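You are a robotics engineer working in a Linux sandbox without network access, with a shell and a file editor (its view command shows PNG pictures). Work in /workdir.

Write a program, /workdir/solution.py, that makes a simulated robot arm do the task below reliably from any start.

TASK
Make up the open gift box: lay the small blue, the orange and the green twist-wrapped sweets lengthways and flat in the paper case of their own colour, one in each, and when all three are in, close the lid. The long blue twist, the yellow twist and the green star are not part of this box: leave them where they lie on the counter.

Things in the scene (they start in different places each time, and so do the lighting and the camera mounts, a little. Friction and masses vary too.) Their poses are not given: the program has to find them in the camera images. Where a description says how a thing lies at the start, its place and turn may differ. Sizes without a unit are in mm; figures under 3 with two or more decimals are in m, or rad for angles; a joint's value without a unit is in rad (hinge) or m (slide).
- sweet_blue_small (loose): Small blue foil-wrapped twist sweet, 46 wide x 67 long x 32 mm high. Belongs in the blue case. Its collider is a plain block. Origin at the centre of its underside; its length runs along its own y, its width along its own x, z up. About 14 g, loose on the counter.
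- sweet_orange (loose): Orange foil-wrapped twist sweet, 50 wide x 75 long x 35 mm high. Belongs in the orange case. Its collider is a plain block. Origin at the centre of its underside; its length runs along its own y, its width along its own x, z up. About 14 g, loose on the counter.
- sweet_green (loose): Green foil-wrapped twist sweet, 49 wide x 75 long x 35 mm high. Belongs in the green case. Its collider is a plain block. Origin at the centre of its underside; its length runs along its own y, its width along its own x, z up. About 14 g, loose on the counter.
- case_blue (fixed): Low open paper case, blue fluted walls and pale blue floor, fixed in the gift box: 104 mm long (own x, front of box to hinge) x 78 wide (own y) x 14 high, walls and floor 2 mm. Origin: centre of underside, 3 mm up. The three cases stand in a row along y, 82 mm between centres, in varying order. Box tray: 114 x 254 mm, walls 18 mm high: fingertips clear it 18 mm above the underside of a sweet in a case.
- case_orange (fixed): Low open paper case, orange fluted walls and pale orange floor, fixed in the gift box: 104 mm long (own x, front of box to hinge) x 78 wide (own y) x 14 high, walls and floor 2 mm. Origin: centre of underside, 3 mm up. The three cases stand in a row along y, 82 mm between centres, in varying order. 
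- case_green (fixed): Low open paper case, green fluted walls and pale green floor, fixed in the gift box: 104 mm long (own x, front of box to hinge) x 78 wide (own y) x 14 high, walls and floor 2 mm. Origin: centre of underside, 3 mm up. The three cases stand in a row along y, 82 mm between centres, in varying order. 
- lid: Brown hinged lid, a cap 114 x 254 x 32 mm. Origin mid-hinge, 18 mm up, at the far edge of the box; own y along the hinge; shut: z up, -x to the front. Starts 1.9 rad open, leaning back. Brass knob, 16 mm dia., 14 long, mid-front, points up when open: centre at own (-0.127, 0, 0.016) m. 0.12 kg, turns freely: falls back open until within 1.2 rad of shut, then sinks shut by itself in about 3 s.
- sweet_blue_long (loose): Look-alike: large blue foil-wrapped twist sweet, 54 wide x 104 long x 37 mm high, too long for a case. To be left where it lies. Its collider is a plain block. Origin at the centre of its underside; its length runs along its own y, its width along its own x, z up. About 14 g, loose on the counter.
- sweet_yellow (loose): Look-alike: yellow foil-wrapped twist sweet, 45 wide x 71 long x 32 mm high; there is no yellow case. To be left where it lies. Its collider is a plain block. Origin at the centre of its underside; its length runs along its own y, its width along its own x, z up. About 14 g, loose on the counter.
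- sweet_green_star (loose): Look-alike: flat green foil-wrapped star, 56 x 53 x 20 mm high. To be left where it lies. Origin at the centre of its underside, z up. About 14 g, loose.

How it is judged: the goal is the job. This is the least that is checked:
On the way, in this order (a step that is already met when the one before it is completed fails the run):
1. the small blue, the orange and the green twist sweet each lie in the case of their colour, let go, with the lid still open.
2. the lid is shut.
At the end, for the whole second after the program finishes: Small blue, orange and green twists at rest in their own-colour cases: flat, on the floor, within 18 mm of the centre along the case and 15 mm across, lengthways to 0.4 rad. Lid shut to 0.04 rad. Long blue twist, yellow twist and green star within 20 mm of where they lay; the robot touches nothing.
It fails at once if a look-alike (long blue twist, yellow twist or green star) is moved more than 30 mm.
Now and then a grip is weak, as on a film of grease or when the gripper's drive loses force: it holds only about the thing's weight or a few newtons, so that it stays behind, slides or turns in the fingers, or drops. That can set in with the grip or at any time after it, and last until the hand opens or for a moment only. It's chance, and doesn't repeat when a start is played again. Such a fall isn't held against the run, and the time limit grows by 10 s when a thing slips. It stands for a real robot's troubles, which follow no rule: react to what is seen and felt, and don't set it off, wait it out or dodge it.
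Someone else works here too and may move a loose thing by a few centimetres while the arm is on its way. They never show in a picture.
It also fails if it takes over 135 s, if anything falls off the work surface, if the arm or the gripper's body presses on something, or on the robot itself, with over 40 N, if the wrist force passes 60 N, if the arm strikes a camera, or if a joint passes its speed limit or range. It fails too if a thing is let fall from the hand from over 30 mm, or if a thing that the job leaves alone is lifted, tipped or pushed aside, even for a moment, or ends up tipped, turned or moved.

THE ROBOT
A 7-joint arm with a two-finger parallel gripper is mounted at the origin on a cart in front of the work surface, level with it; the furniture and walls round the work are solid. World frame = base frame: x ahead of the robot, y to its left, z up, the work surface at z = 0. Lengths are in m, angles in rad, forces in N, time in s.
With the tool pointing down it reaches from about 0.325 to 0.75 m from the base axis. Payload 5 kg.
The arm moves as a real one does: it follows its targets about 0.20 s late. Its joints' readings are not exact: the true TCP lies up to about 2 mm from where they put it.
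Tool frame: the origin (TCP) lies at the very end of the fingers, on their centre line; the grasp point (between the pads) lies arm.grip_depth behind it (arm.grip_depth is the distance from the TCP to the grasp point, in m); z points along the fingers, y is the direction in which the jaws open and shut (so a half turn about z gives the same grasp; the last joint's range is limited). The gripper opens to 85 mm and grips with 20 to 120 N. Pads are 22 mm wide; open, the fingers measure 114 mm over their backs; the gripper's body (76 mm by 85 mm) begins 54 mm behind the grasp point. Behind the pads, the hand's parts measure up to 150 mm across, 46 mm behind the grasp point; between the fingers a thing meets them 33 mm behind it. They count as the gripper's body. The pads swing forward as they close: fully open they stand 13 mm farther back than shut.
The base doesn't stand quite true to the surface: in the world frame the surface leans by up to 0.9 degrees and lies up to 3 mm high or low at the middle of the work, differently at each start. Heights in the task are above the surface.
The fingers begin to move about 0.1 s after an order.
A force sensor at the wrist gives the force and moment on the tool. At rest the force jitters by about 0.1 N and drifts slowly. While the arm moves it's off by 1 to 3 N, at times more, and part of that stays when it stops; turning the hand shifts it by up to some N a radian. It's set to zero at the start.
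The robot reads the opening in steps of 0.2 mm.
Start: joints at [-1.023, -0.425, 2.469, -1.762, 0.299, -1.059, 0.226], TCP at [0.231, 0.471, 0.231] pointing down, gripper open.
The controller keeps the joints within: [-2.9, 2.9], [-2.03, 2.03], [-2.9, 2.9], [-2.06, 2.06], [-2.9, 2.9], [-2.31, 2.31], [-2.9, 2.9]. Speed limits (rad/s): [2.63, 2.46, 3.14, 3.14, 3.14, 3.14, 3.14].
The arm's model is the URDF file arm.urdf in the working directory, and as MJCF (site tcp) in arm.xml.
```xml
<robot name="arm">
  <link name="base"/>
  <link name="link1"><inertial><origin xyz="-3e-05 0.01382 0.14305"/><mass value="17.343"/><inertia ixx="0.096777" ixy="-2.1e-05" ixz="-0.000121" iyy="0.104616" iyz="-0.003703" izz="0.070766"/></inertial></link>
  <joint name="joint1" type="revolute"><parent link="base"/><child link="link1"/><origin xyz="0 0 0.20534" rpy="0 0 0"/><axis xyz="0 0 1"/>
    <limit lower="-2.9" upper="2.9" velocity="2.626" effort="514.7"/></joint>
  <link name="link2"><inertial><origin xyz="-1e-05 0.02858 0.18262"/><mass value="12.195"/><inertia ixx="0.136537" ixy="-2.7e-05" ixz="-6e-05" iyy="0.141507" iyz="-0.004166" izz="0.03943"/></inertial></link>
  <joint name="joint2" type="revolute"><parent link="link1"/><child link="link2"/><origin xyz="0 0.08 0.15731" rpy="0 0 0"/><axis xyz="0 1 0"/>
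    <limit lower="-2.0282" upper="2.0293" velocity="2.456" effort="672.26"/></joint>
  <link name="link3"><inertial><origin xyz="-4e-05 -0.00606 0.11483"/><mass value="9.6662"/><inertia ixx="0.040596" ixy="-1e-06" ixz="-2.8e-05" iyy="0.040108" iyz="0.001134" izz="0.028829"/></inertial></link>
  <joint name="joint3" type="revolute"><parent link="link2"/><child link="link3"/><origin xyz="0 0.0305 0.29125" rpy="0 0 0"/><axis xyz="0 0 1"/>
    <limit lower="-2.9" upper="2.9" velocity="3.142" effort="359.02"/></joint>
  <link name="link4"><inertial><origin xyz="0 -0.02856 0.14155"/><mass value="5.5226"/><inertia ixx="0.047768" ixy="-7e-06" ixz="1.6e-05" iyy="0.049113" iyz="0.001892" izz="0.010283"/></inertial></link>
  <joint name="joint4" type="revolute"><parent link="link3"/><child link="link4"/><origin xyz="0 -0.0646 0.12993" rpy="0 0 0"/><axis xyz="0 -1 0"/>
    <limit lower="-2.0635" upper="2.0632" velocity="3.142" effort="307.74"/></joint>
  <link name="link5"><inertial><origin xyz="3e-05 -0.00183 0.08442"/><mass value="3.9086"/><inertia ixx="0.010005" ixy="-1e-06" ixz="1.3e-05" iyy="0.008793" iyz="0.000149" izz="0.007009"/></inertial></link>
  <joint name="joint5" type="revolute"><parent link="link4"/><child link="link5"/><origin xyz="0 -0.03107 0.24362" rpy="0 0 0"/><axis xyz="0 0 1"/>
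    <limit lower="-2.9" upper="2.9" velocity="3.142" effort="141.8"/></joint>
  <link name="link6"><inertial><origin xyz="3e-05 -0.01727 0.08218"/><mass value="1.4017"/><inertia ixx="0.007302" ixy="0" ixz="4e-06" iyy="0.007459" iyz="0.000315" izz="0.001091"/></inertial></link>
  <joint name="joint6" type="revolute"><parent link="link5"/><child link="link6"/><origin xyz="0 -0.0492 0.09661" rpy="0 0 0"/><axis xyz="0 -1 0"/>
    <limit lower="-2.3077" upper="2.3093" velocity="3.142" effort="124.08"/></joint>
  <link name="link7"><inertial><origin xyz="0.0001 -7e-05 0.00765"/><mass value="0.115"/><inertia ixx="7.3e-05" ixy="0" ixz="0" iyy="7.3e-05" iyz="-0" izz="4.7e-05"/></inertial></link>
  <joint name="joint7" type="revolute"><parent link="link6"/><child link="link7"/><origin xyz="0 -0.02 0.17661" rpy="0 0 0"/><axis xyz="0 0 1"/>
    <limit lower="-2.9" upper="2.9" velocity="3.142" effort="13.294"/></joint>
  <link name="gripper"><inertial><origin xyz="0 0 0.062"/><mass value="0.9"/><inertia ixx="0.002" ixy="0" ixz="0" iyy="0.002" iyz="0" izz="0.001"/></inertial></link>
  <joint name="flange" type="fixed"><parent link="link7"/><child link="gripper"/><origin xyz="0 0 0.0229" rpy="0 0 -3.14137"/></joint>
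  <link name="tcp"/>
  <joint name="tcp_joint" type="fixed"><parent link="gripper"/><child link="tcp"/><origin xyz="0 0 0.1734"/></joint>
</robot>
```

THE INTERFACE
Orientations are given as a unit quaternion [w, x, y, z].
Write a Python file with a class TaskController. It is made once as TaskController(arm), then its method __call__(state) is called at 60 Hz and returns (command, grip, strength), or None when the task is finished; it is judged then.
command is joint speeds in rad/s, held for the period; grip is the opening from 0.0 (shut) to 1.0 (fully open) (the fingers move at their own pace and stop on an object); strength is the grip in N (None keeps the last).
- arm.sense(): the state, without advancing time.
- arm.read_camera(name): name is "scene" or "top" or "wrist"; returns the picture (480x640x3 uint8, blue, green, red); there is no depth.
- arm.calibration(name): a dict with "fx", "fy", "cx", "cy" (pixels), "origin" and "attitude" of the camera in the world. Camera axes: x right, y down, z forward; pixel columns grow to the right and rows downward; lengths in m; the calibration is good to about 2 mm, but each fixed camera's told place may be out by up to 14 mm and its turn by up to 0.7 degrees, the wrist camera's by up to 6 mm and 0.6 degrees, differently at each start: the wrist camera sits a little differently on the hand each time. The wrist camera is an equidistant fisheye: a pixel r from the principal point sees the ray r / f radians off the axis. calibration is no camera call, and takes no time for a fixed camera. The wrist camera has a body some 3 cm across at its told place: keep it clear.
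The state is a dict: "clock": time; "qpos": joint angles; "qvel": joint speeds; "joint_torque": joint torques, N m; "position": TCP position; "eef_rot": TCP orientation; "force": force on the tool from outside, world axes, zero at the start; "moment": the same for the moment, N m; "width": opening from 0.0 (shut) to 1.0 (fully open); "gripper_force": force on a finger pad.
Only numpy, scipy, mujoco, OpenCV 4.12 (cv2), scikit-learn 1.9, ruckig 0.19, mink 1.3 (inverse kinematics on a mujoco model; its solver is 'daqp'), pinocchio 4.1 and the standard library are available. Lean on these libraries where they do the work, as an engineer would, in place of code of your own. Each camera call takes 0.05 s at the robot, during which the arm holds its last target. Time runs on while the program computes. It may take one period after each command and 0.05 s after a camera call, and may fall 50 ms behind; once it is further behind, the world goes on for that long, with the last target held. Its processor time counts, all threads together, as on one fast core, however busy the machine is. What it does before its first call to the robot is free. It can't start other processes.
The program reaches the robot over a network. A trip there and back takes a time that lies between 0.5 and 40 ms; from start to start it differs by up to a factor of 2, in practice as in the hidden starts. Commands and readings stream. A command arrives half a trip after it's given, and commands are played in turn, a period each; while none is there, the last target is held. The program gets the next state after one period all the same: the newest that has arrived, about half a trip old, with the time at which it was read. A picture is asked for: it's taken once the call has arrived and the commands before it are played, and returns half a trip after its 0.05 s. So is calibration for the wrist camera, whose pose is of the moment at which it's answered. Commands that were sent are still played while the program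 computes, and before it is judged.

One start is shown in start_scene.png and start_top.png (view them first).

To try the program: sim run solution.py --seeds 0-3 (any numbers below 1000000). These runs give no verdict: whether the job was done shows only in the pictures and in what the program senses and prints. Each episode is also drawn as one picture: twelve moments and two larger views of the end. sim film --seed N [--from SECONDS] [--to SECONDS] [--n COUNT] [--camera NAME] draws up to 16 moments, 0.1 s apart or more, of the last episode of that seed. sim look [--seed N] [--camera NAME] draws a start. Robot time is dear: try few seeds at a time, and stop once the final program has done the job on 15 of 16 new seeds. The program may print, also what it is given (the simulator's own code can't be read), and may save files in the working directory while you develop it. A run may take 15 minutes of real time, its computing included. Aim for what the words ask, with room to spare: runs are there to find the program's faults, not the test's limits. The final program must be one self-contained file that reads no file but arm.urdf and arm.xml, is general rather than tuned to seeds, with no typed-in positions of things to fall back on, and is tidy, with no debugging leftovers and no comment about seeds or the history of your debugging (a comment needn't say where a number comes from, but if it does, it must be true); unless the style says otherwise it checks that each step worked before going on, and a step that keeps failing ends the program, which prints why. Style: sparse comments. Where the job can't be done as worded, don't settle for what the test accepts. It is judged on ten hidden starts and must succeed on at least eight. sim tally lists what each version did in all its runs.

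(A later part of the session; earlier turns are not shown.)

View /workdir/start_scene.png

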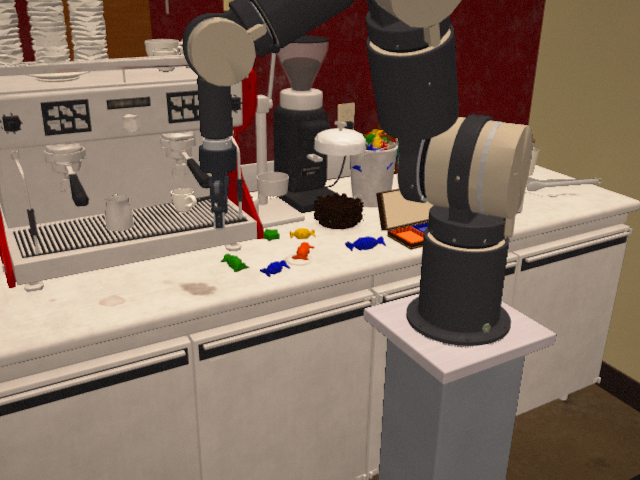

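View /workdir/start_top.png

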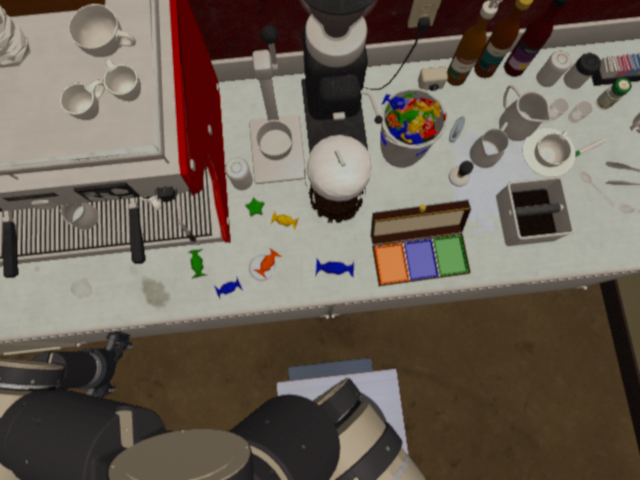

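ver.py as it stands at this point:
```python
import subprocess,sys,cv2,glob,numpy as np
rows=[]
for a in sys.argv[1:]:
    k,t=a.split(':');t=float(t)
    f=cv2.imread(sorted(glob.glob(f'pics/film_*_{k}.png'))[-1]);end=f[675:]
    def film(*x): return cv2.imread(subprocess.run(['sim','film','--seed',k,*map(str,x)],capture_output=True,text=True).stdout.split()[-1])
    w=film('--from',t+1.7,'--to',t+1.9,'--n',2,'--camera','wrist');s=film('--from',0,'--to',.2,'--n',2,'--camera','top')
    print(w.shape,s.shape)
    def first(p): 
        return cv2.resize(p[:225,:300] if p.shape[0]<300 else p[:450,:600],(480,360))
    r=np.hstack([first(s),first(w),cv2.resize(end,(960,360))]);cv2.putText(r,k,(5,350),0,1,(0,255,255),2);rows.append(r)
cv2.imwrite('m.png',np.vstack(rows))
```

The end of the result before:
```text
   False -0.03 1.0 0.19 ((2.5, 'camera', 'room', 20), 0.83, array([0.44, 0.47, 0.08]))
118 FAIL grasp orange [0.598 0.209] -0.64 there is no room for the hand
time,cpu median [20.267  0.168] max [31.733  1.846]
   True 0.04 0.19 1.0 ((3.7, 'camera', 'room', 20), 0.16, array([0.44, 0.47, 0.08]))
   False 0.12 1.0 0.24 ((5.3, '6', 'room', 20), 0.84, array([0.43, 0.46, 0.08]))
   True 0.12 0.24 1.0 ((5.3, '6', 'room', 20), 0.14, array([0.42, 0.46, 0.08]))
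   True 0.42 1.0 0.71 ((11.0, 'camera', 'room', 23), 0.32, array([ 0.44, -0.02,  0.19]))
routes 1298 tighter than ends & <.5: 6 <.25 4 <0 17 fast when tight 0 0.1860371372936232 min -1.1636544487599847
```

```bash
cd /workdir && awk 'length>105' solution.py; md5sum solution.py; sim run solution.py --seeds 2008,2012-2014
```

```text
ede809b310f1d5b6a070c2c1262671a6  solution.py
seed 2008: ran (77.08 s, 3.0 s of it while the program computed)
  peaks (forces smoothed over 0.04 s; joint_speed as a share of its limit): {'wrist_N': 9.85, 'joint_speed': 0.68}
  printed:
      28.6 s  the blue sweet is in its case
      44.9 s  the green sweet is in its case
      63.3 s  the orange sweet is in its case
      75.4 s  done: three sweets packed and the lid shut
seed 2012: ran (71.53 s, 2.3 s of it while the program computed)
  peaks (forces smoothed over 0.04 s; joint_speed as a share of its limit): {'wrist_N': 15.94, 'joint_speed': 0.67}
  printed:
      25.1 s  the orange sweet is in its case
      41.3 s  the blue sweet is in its case
      58.1 s  the green sweet is in its case
      69.8 s  done: three sweets packed and the lid shut
seed 2013: ran (78.58 s, 2.12 s of it while the program computed)
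  peaks (forces smoothed over 0.04 s; joint_speed as a share of its limit): {'wrist_N': 18.7, 'joint_speed': 0.69}; upsets: ['sweet_blue_small was moved 24 mm at 2.1 s']
  printed:
      28.5 s  the orange sweet is in its case
      46.1 s  the blue sweet is in its case
      63.5 s  the green sweet is in its case
      76.9 s  done: three sweets packed and the lid shut
seed 2014: ran (80.04 s, 2.75 s of it while the program computed)
  peaks (forces smoothed over 0.04 s; joint_speed as a share of its limit): {'wrist_N': 19.46, 'joint_speed': 0.68}; upsets: ['sweet_blue_small was moved 28 mm at 3.5 s']
  printed:
      30.2 s  the green sweet is in its case
      46.3 s  the blue sweet is in its case
      66.3 s  the orange sweet is in its case
      78.4 s  done: three sweets packed and the lid shut
seed 2008 drawn, picture: /workdir/pics/film_57_2008.png
seed 2012 drawn, picture: /workdir/pics/film_57_2012.png
seed 2013 drawn, picture: /workdir/pics/film_57_2013.png
seed 2014 drawn, picture: /workdir/pics/film_57_2014.png
4 run
```

```bash
cd /workdir && python ver.py 2008:63.3 2012:58.1 2013:63.5 2014:66.3 >/dev/null; sim run solution.py --seeds 2015-2018
```

View /workdir/m.png

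```text
seed 2015: ran (76.01 s, 2.67 s of it while the program computed)
  peaks (forces smoothed over 0.04 s; joint_speed as a share of its limit): {'wrist_N': 17.17, 'joint_speed': 0.69}; upsets: ['sweet_blue_small was moved 31 mm at 2.1 s']
  printed:
      26.7 s  the green sweet is in its case
      44.2 s  the orange sweet is in its case
      62.1 s  the blue sweet is in its case
      74.3 s  done: three sweets packed and the lid shut
seed 2016: ran (77.39 s, 2.42 s of it while the program computed)
  peaks (forces smoothed over 0.04 s; joint_speed as a share of its limit): {'wrist_N': 17.47, 'joint_speed': 0.69}; upsets: ['sweet_blue_small was moved 34 mm at 12.9 s']
  printed:
      28.7 s  the blue sweet is in its case
      45.3 s  the green sweet is in its case
      63.6 s  the orange sweet is in its case
      75.7 s  done: three sweets packed and the lid shut
seed 2017: ran (88.72 s, 3.12 s of it while the program computed)
  peaks (forces smoothed over 0.04 s; joint_speed as a share of its limit): {'wrist_N': 14.13, 'joint_speed': 0.68}; upsets: ['sweet_blue_small was moved 28 mm at 4.4 s']
  printed:
      18.0 s  green sweet: the sweet slipped out
      39.2 s  the green sweet is in its case
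      57.7 s  the orange sweet is in its case
      75.2 s  the blue sweet is in its case
      87.0 s  done: three sweets packed and the lid shut
seed 2018: ran (76.15 s, 2.36 s of it while the program computed)
  peaks (forces smoothed over 0.04 s; joint_speed as a share of its limit): {'wrist_N': 22.98, 'joint_speed': 0.68}; upsets: ['sweet_blue_small was moved 25 mm at 4.4 s']
  printed:
      28.0 s  the green sweet is in its case
      44.0 s  the blue sweet is in its case
      61.1 s  the orange sweet is in its case
      74.5 s  done: three sweets packed and the lid shut
seed 2015 drawn, picture: /workdir/pics/film_61_2015.png
seed 2016 drawn, picture: /workdir/pics/film_61_2016.png
seed 2017 drawn, picture: /workdir/pics/film_61_2017.png
seed 2018 drawn, picture: /workdir/pics/film_61_2018.png
4 run
```

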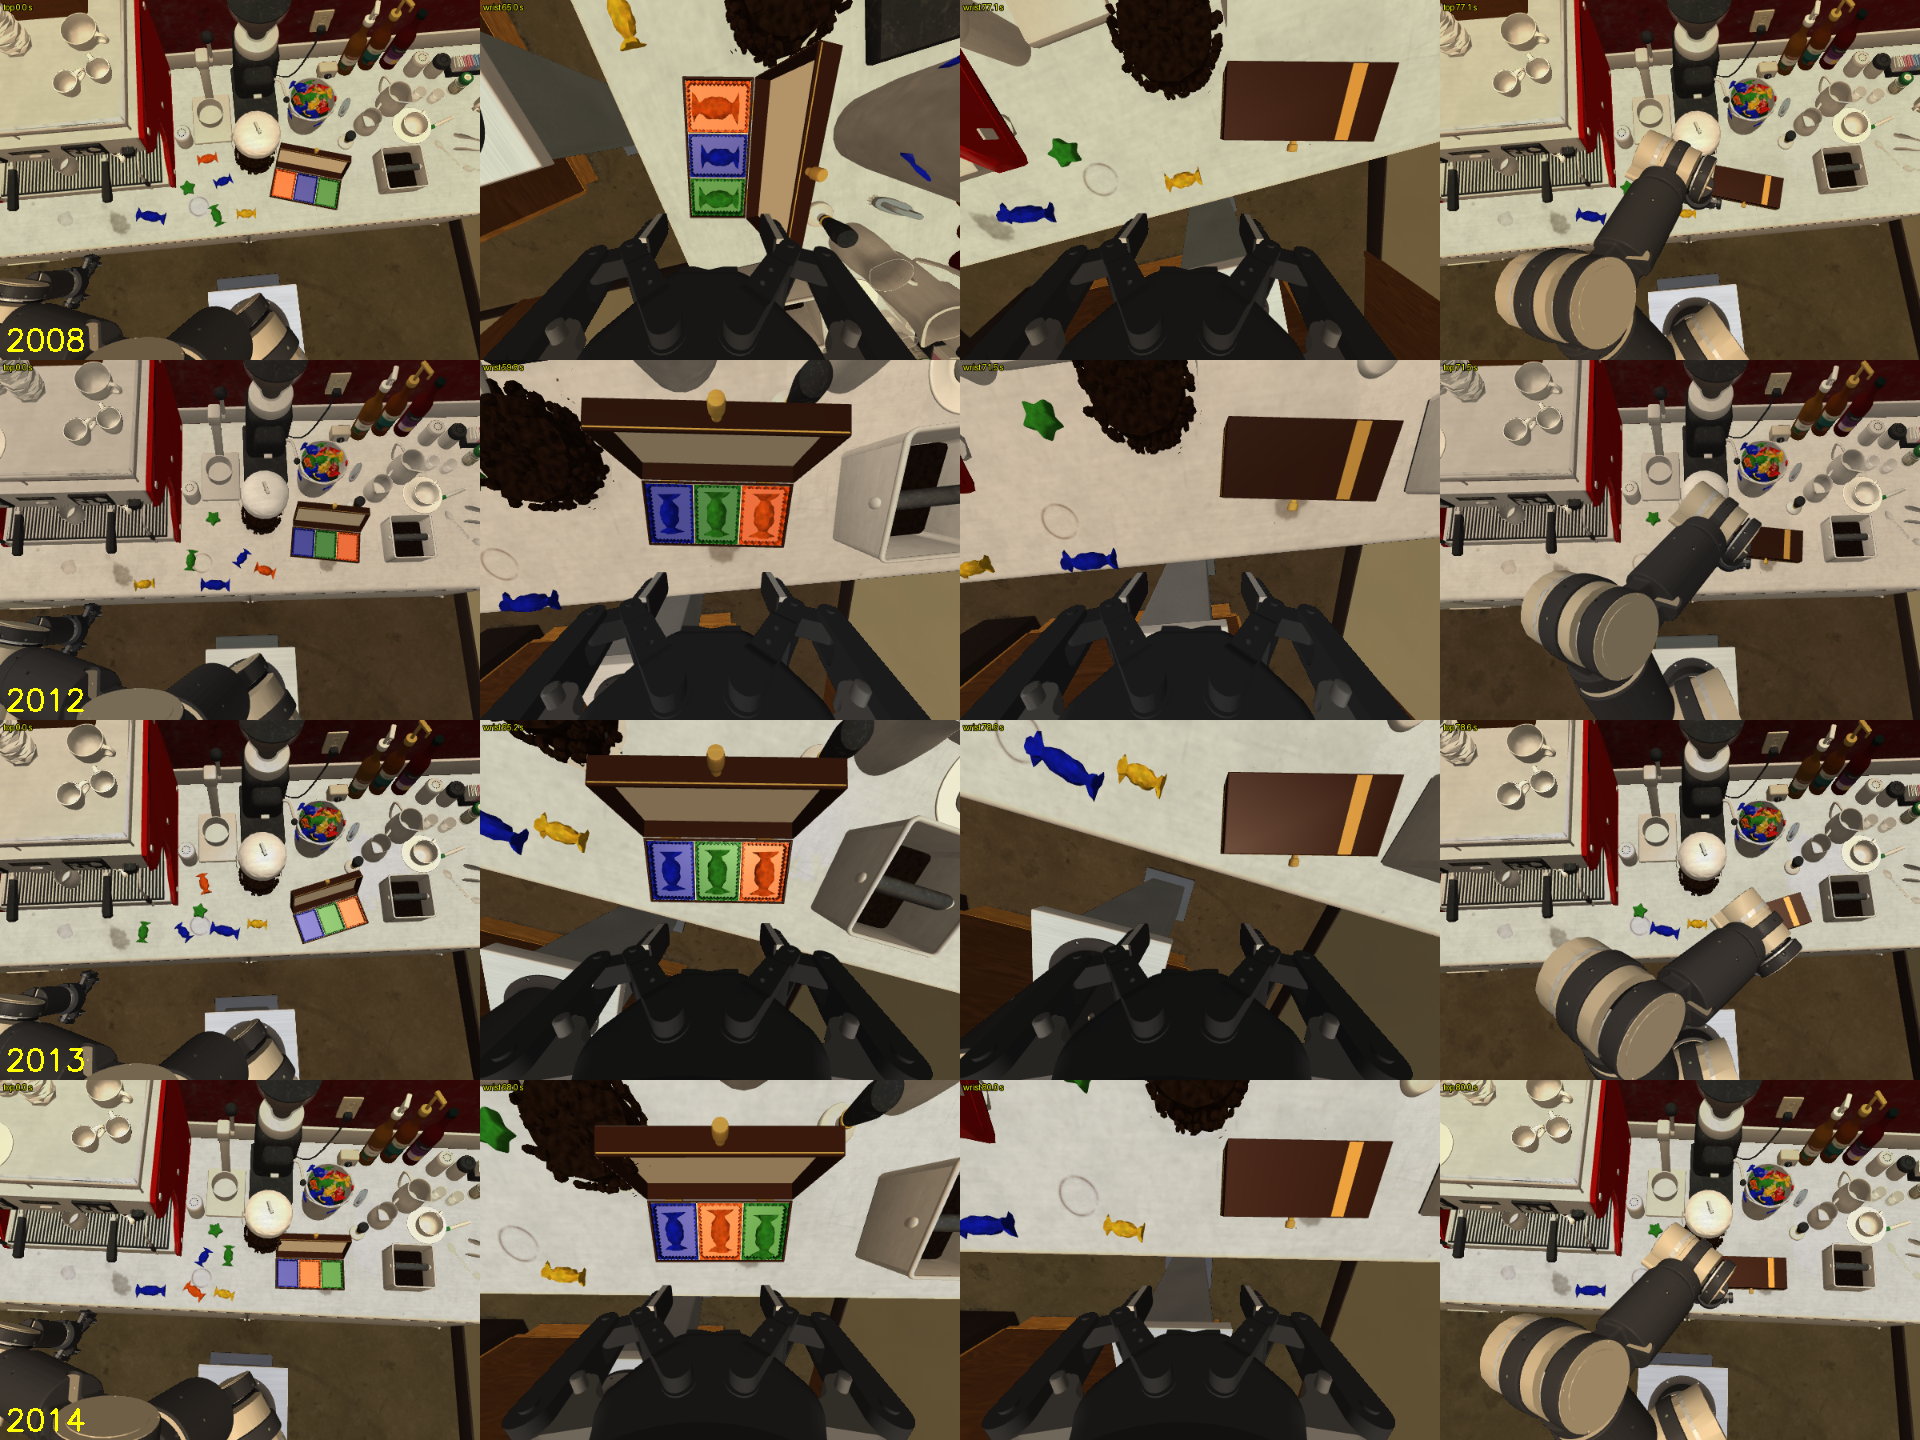

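```bash
cd /workdir && python ver.py 2015:62.1 2016:63.6 2017:75.2 2018:61.1 >/dev/null; sim run solution.py --seeds 2019-2022
```

View /workdir/m.png

```text
seed 2019: ran (74.37 s, 2.68 s of it while the program computed)
  peaks (forces smoothed over 0.04 s; joint_speed as a share of its limit): {'wrist_N': 18.95, 'joint_speed': 0.68}
  printed:
      26.7 s  the orange sweet is in its case
      42.6 s  the green sweet is in its case
      61.5 s  the blue sweet is in its case
      72.7 s  done: three sweets packed and the lid shut
seed 2020: ran (75.08 s, 2.33 s of it while the program computed)
  peaks (forces smoothed over 0.04 s; joint_speed as a share of its limit): {'wrist_N': 22.94, 'joint_speed': 0.68}; upsets: ['sweet_blue_small was moved 30 mm at 4.7 s']
  printed:
      27.4 s  the blue sweet is in its case
      43.5 s  the orange sweet is in its case
      59.9 s  the green sweet is in its case
      73.4 s  done: three sweets packed and the lid shut
seed 2021: ran (83.53 s, 2.58 s of it while the program computed)
  peaks (forces smoothed over 0.04 s; joint_speed as a share of its limit): {'wrist_N': 20.26, 'joint_speed': 0.67}
  printed:
      25.3 s  the green sweet is in its case
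      41.5 s  the blue sweet is in its case
      48.5 s  orange sweet: the hand met something
      68.4 s  the orange sweet is in its case
      81.8 s  done: three sweets packed and the lid shut
seed 2022: ran (76.73 s, 2.87 s of it while the program computed)
  peaks (forces smoothed over 0.04 s; joint_speed as a share of its limit): {'wrist_N': 9.8, 'joint_speed': 0.68}
  printed:
      27.8 s  the blue sweet is in its case
      44.4 s  the green sweet is in its case
      63.2 s  the orange sweet is in its case
      75.0 s  done: three sweets packed and the lid shut
seed 2019 drawn, picture: /workdir/pics/film_65_2019.png
seed 2020 drawn, picture: /workdir/pics/film_65_2020.png
seed 2021 drawn, picture: /workdir/pics/film_65_2021.png
seed 2022 drawn, picture: /workdir/pics/film_65_2022.png
4 run
```

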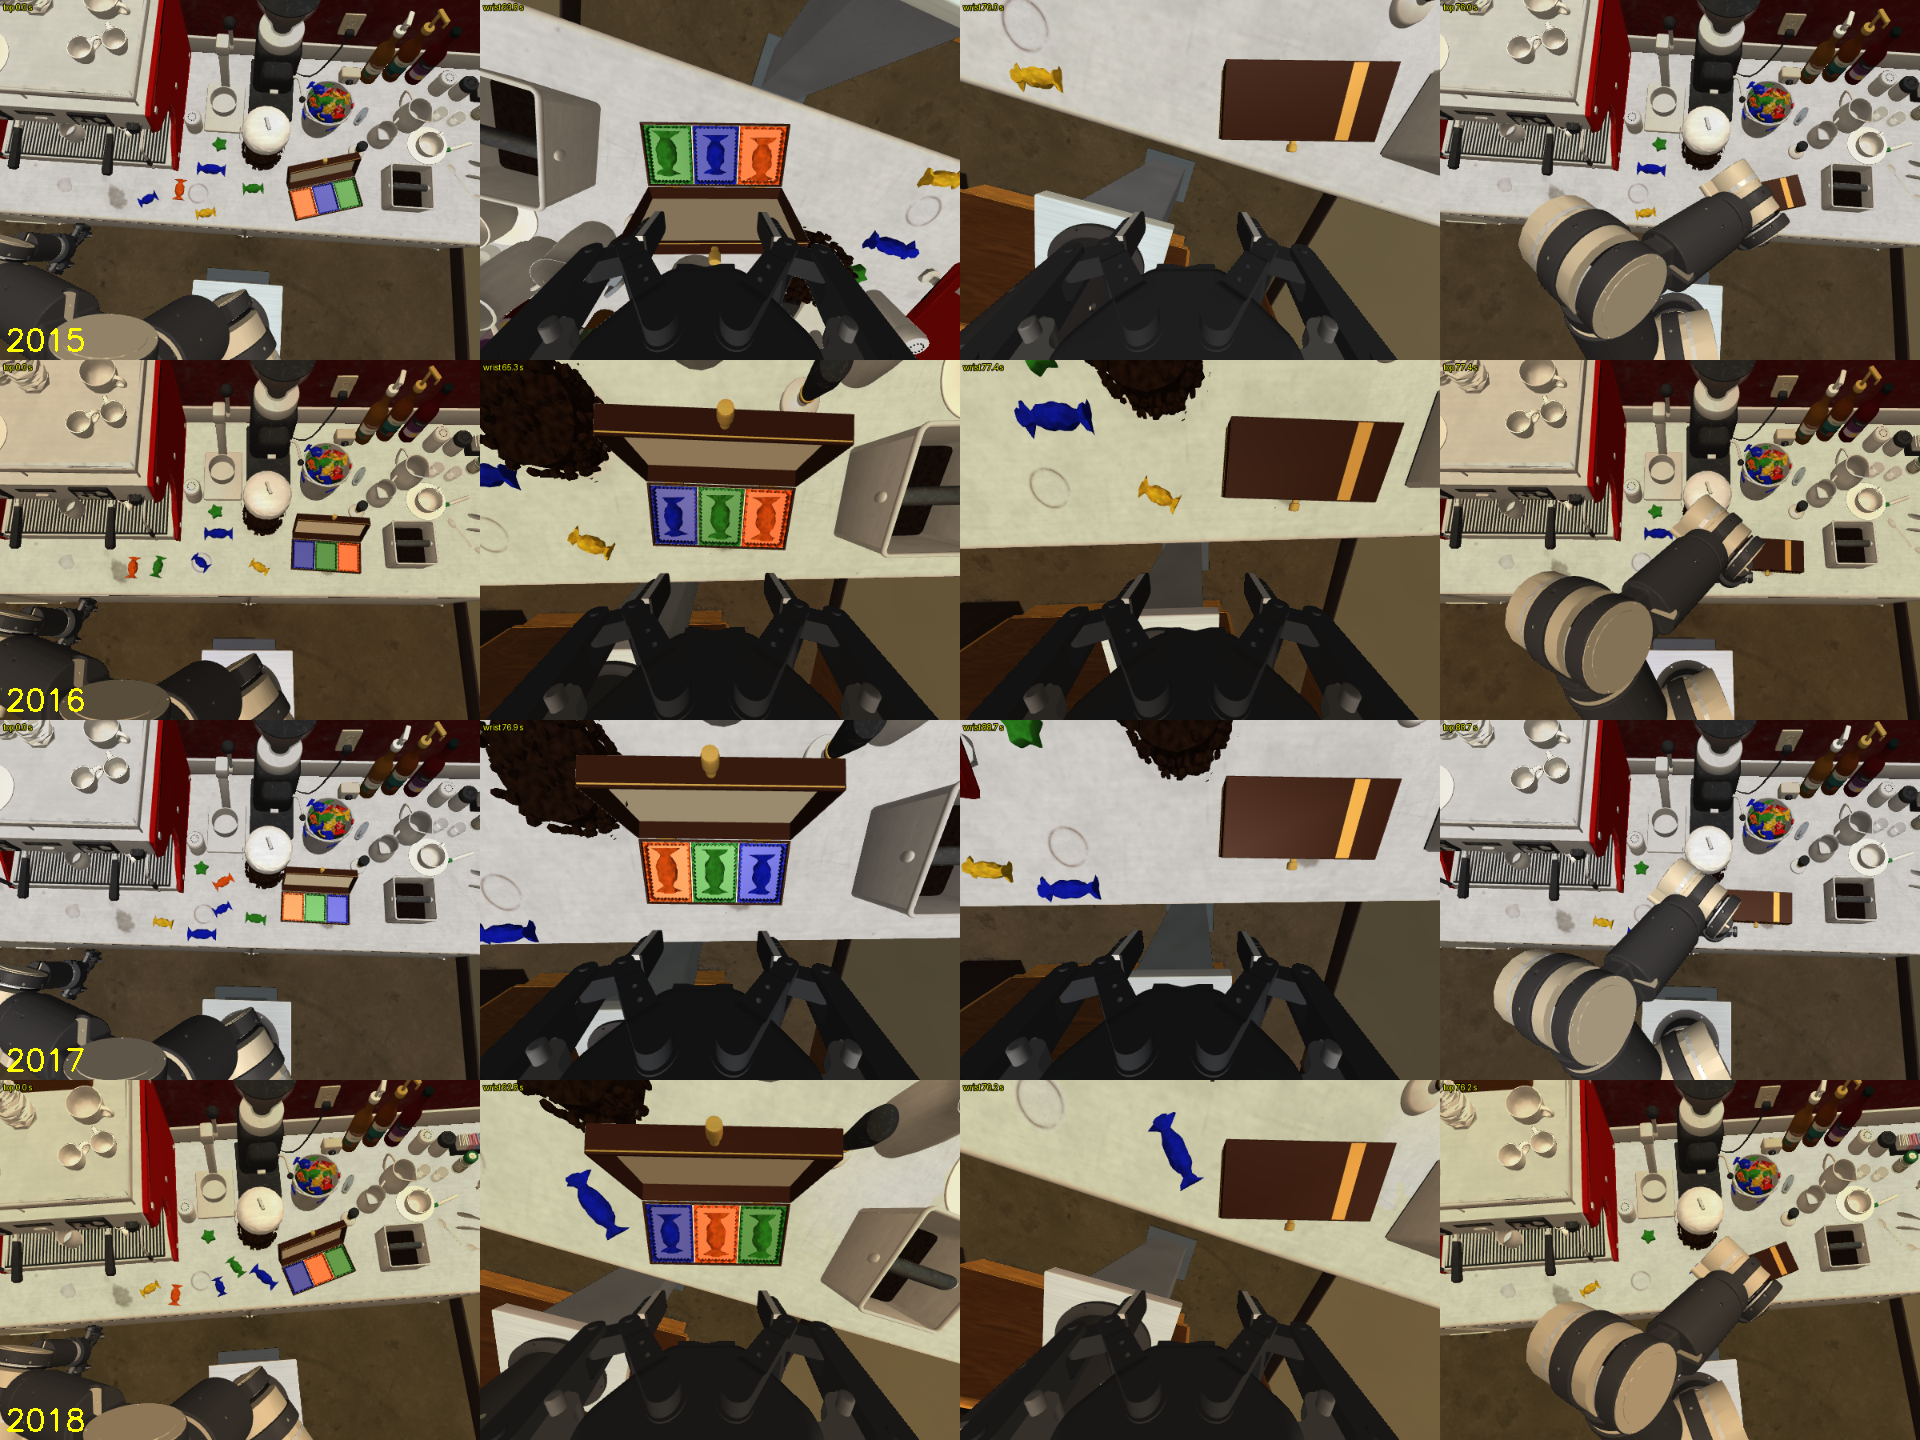

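```bash
cd /workdir && python ver.py 2019:61.5 2020:59.9 2021:68.4 2022:63.2 >/dev/null; sim film --seed 2021 --from 45.5 --to 50 --n 12 --camera wrist; cp $(ls -t pics/part_*2021.png | head -1) m3.png
```

View /workdir/m.png

View /workdir/m3.png

```text
picture: /workdir/pics/part_39_2021.png
```

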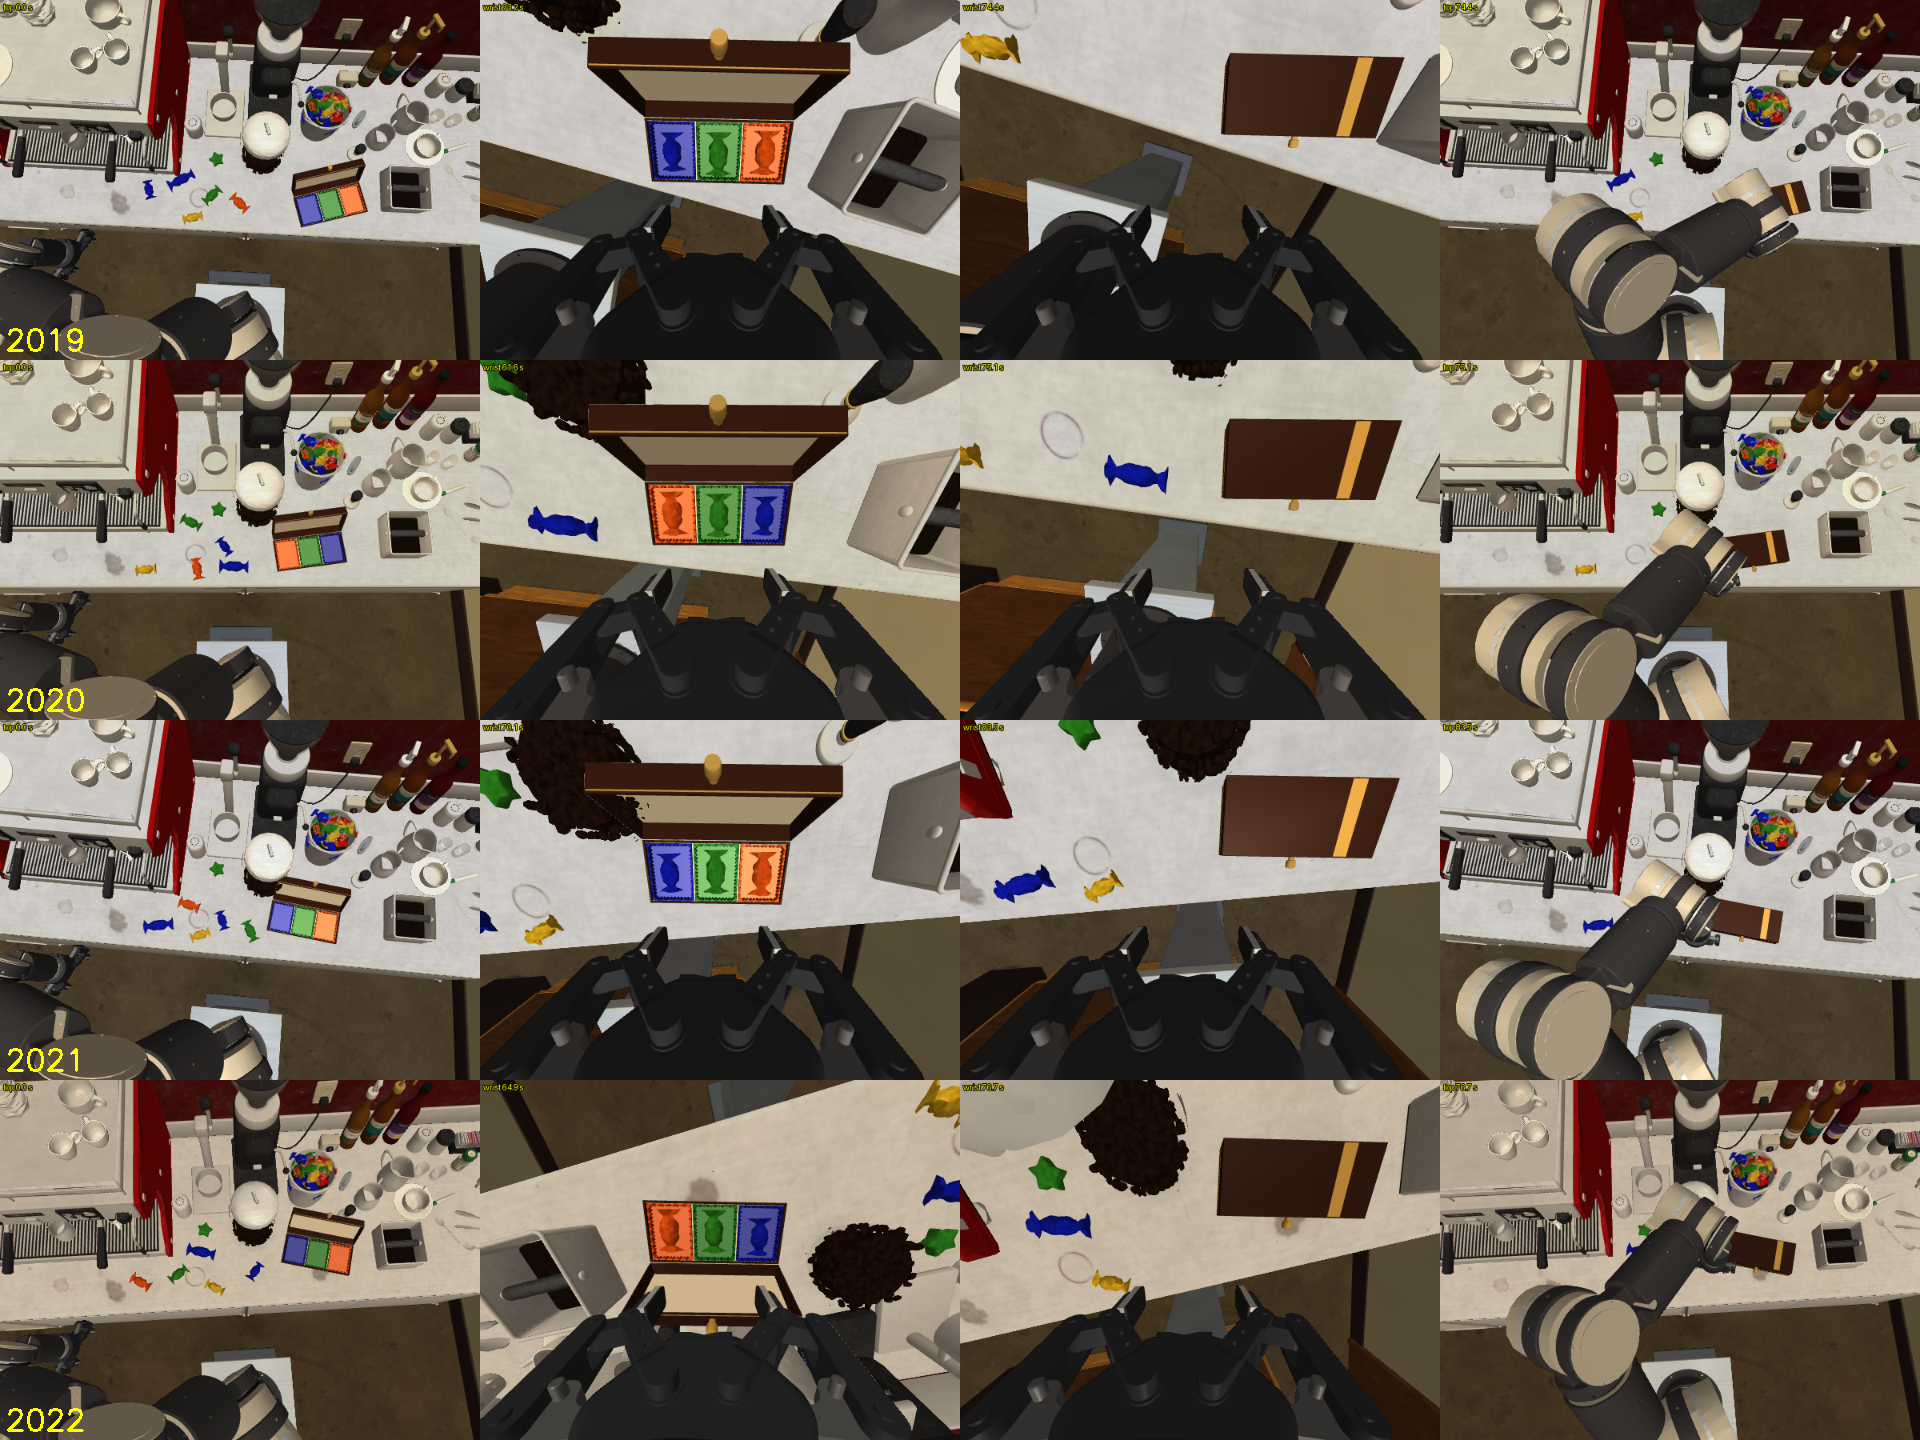

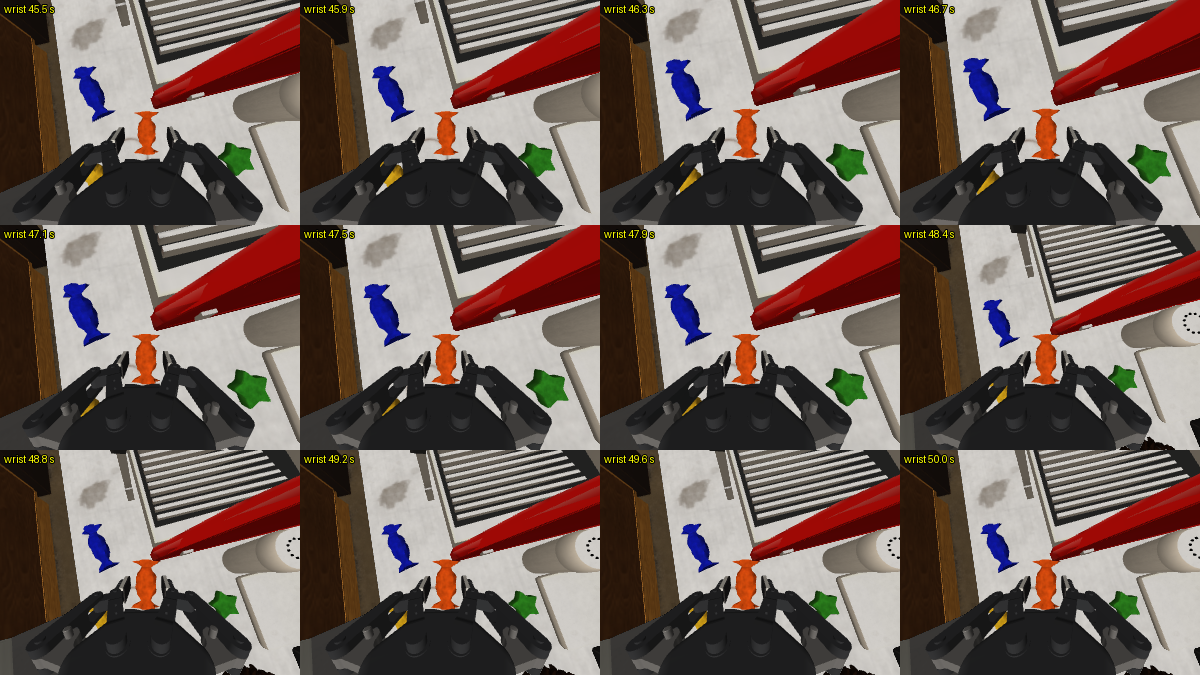

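```bash
cd /workdir && sim run solution.py --seeds 2023-2027
```

```text
seed 2023: ran (73.04 s, 2.49 s of it while the program computed)
  peaks (forces smoothed over 0.04 s; joint_speed as a share of its limit): {'wrist_N': 21.08, 'joint_speed': 0.69}; upsets: ['sweet_blue_small was moved 20 mm at 2.3 s']
  printed:
      27.2 s  the green sweet is in its case
      42.5 s  the blue sweet is in its case
      59.2 s  the orange sweet is in its case
      71.4 s  done: three sweets packed and the lid shut
seed 2024: ran (87.03 s, 3.09 s of it while the program computed)
  peaks (forces smoothed over 0.04 s; joint_speed as a share of its limit): {'wrist_N': 20.98, 'joint_speed': 0.68}; upsets: ['sweet_blue_small was moved 19 mm at 4.6 s']
  printed:
      25.0 s  the green sweet is in its case
      40.4 s  the blue sweet is in its case
      55.1 s  orange sweet: to be gripped anew
      71.8 s  the orange sweet is in its case
      85.3 s  done: three sweets packed and the lid shut
seed 2025: ran (86.62 s, 2.29 s of it while the program computed)
  peaks (forces smoothed over 0.04 s; joint_speed as a share of its limit): {'wrist_N': 12.85, 'joint_speed': 0.67}; upsets: ['sweet_blue_small was moved 17 mm at 3.5 s']
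  printed:
      30.9 s  the orange sweet is in its case
      48.7 s  the blue sweet is in its case
      66.6 s  the green sweet is in its case
      72.8 s  lid: the hand met something
      78.1 s  lid: the hand met something
      83.6 s  lid: the hand met something
      85.0 s  giving up: the lid was not shut in 3 tries
seed 2026: ran (73.12 s, 2.67 s of it while the program computed)
  peaks (forces smoothed over 0.04 s; joint_speed as a share of its limit): {'wrist_N': 10.96, 'joint_speed': 0.68}; upsets: ['sweet_blue_small was moved 24 mm at 3.2 s']
  printed:
      26.2 s  the orange sweet is in its case
      41.4 s  the blue sweet is in its case
      59.1 s  the green sweet is in its case
      71.4 s  done: three sweets packed and the lid shut
seed 2027: ran (82.07 s, 2.76 s of it while the program computed)
  peaks (forces smoothed over 0.04 s; joint_speed as a share of its limit): {'wrist_N': 16.17, 'joint_speed': 0.69}; upsets: ['sweet_blue_small was moved 17 mm at 52.9 s']
  printed:
      13.2 s  orange sweet: it is not where it was seen
      33.4 s  the orange sweet is in its case
      50.6 s  the green sweet is in its case
      67.6 s  the blue sweet is in its case
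      80.4 s  done: three sweets packed and the lid shut
seed 2023 drawn, picture: /workdir/pics/film_70_2023.png
seed 2024 drawn, picture: /workdir/pics/film_70_2024.png
seed 2025 drawn, picture: /workdir/pics/film_70_2025.png
seed 2026 drawn, picture: /workdir/pics/film_70_2026.png
seed 2027 drawn, picture: /workdir/pics/film_70_2027.png
5 run
```

```bash
cd /workdir && python ver.py 2023:59.2 2024:71.8 2025:66.6 2026:59.1 2027:67.6 >/dev/null; sim film --seed 2025 --from 70.2 --to 73.5 --n 12 --camera wrist; cp $(ls -t pics/part_*2025.png | head -1) m3.png
```

View /workdir/m.png

View /workdir/m3.png

```text
picture: /workdir/pics/part_50_2025.png
```

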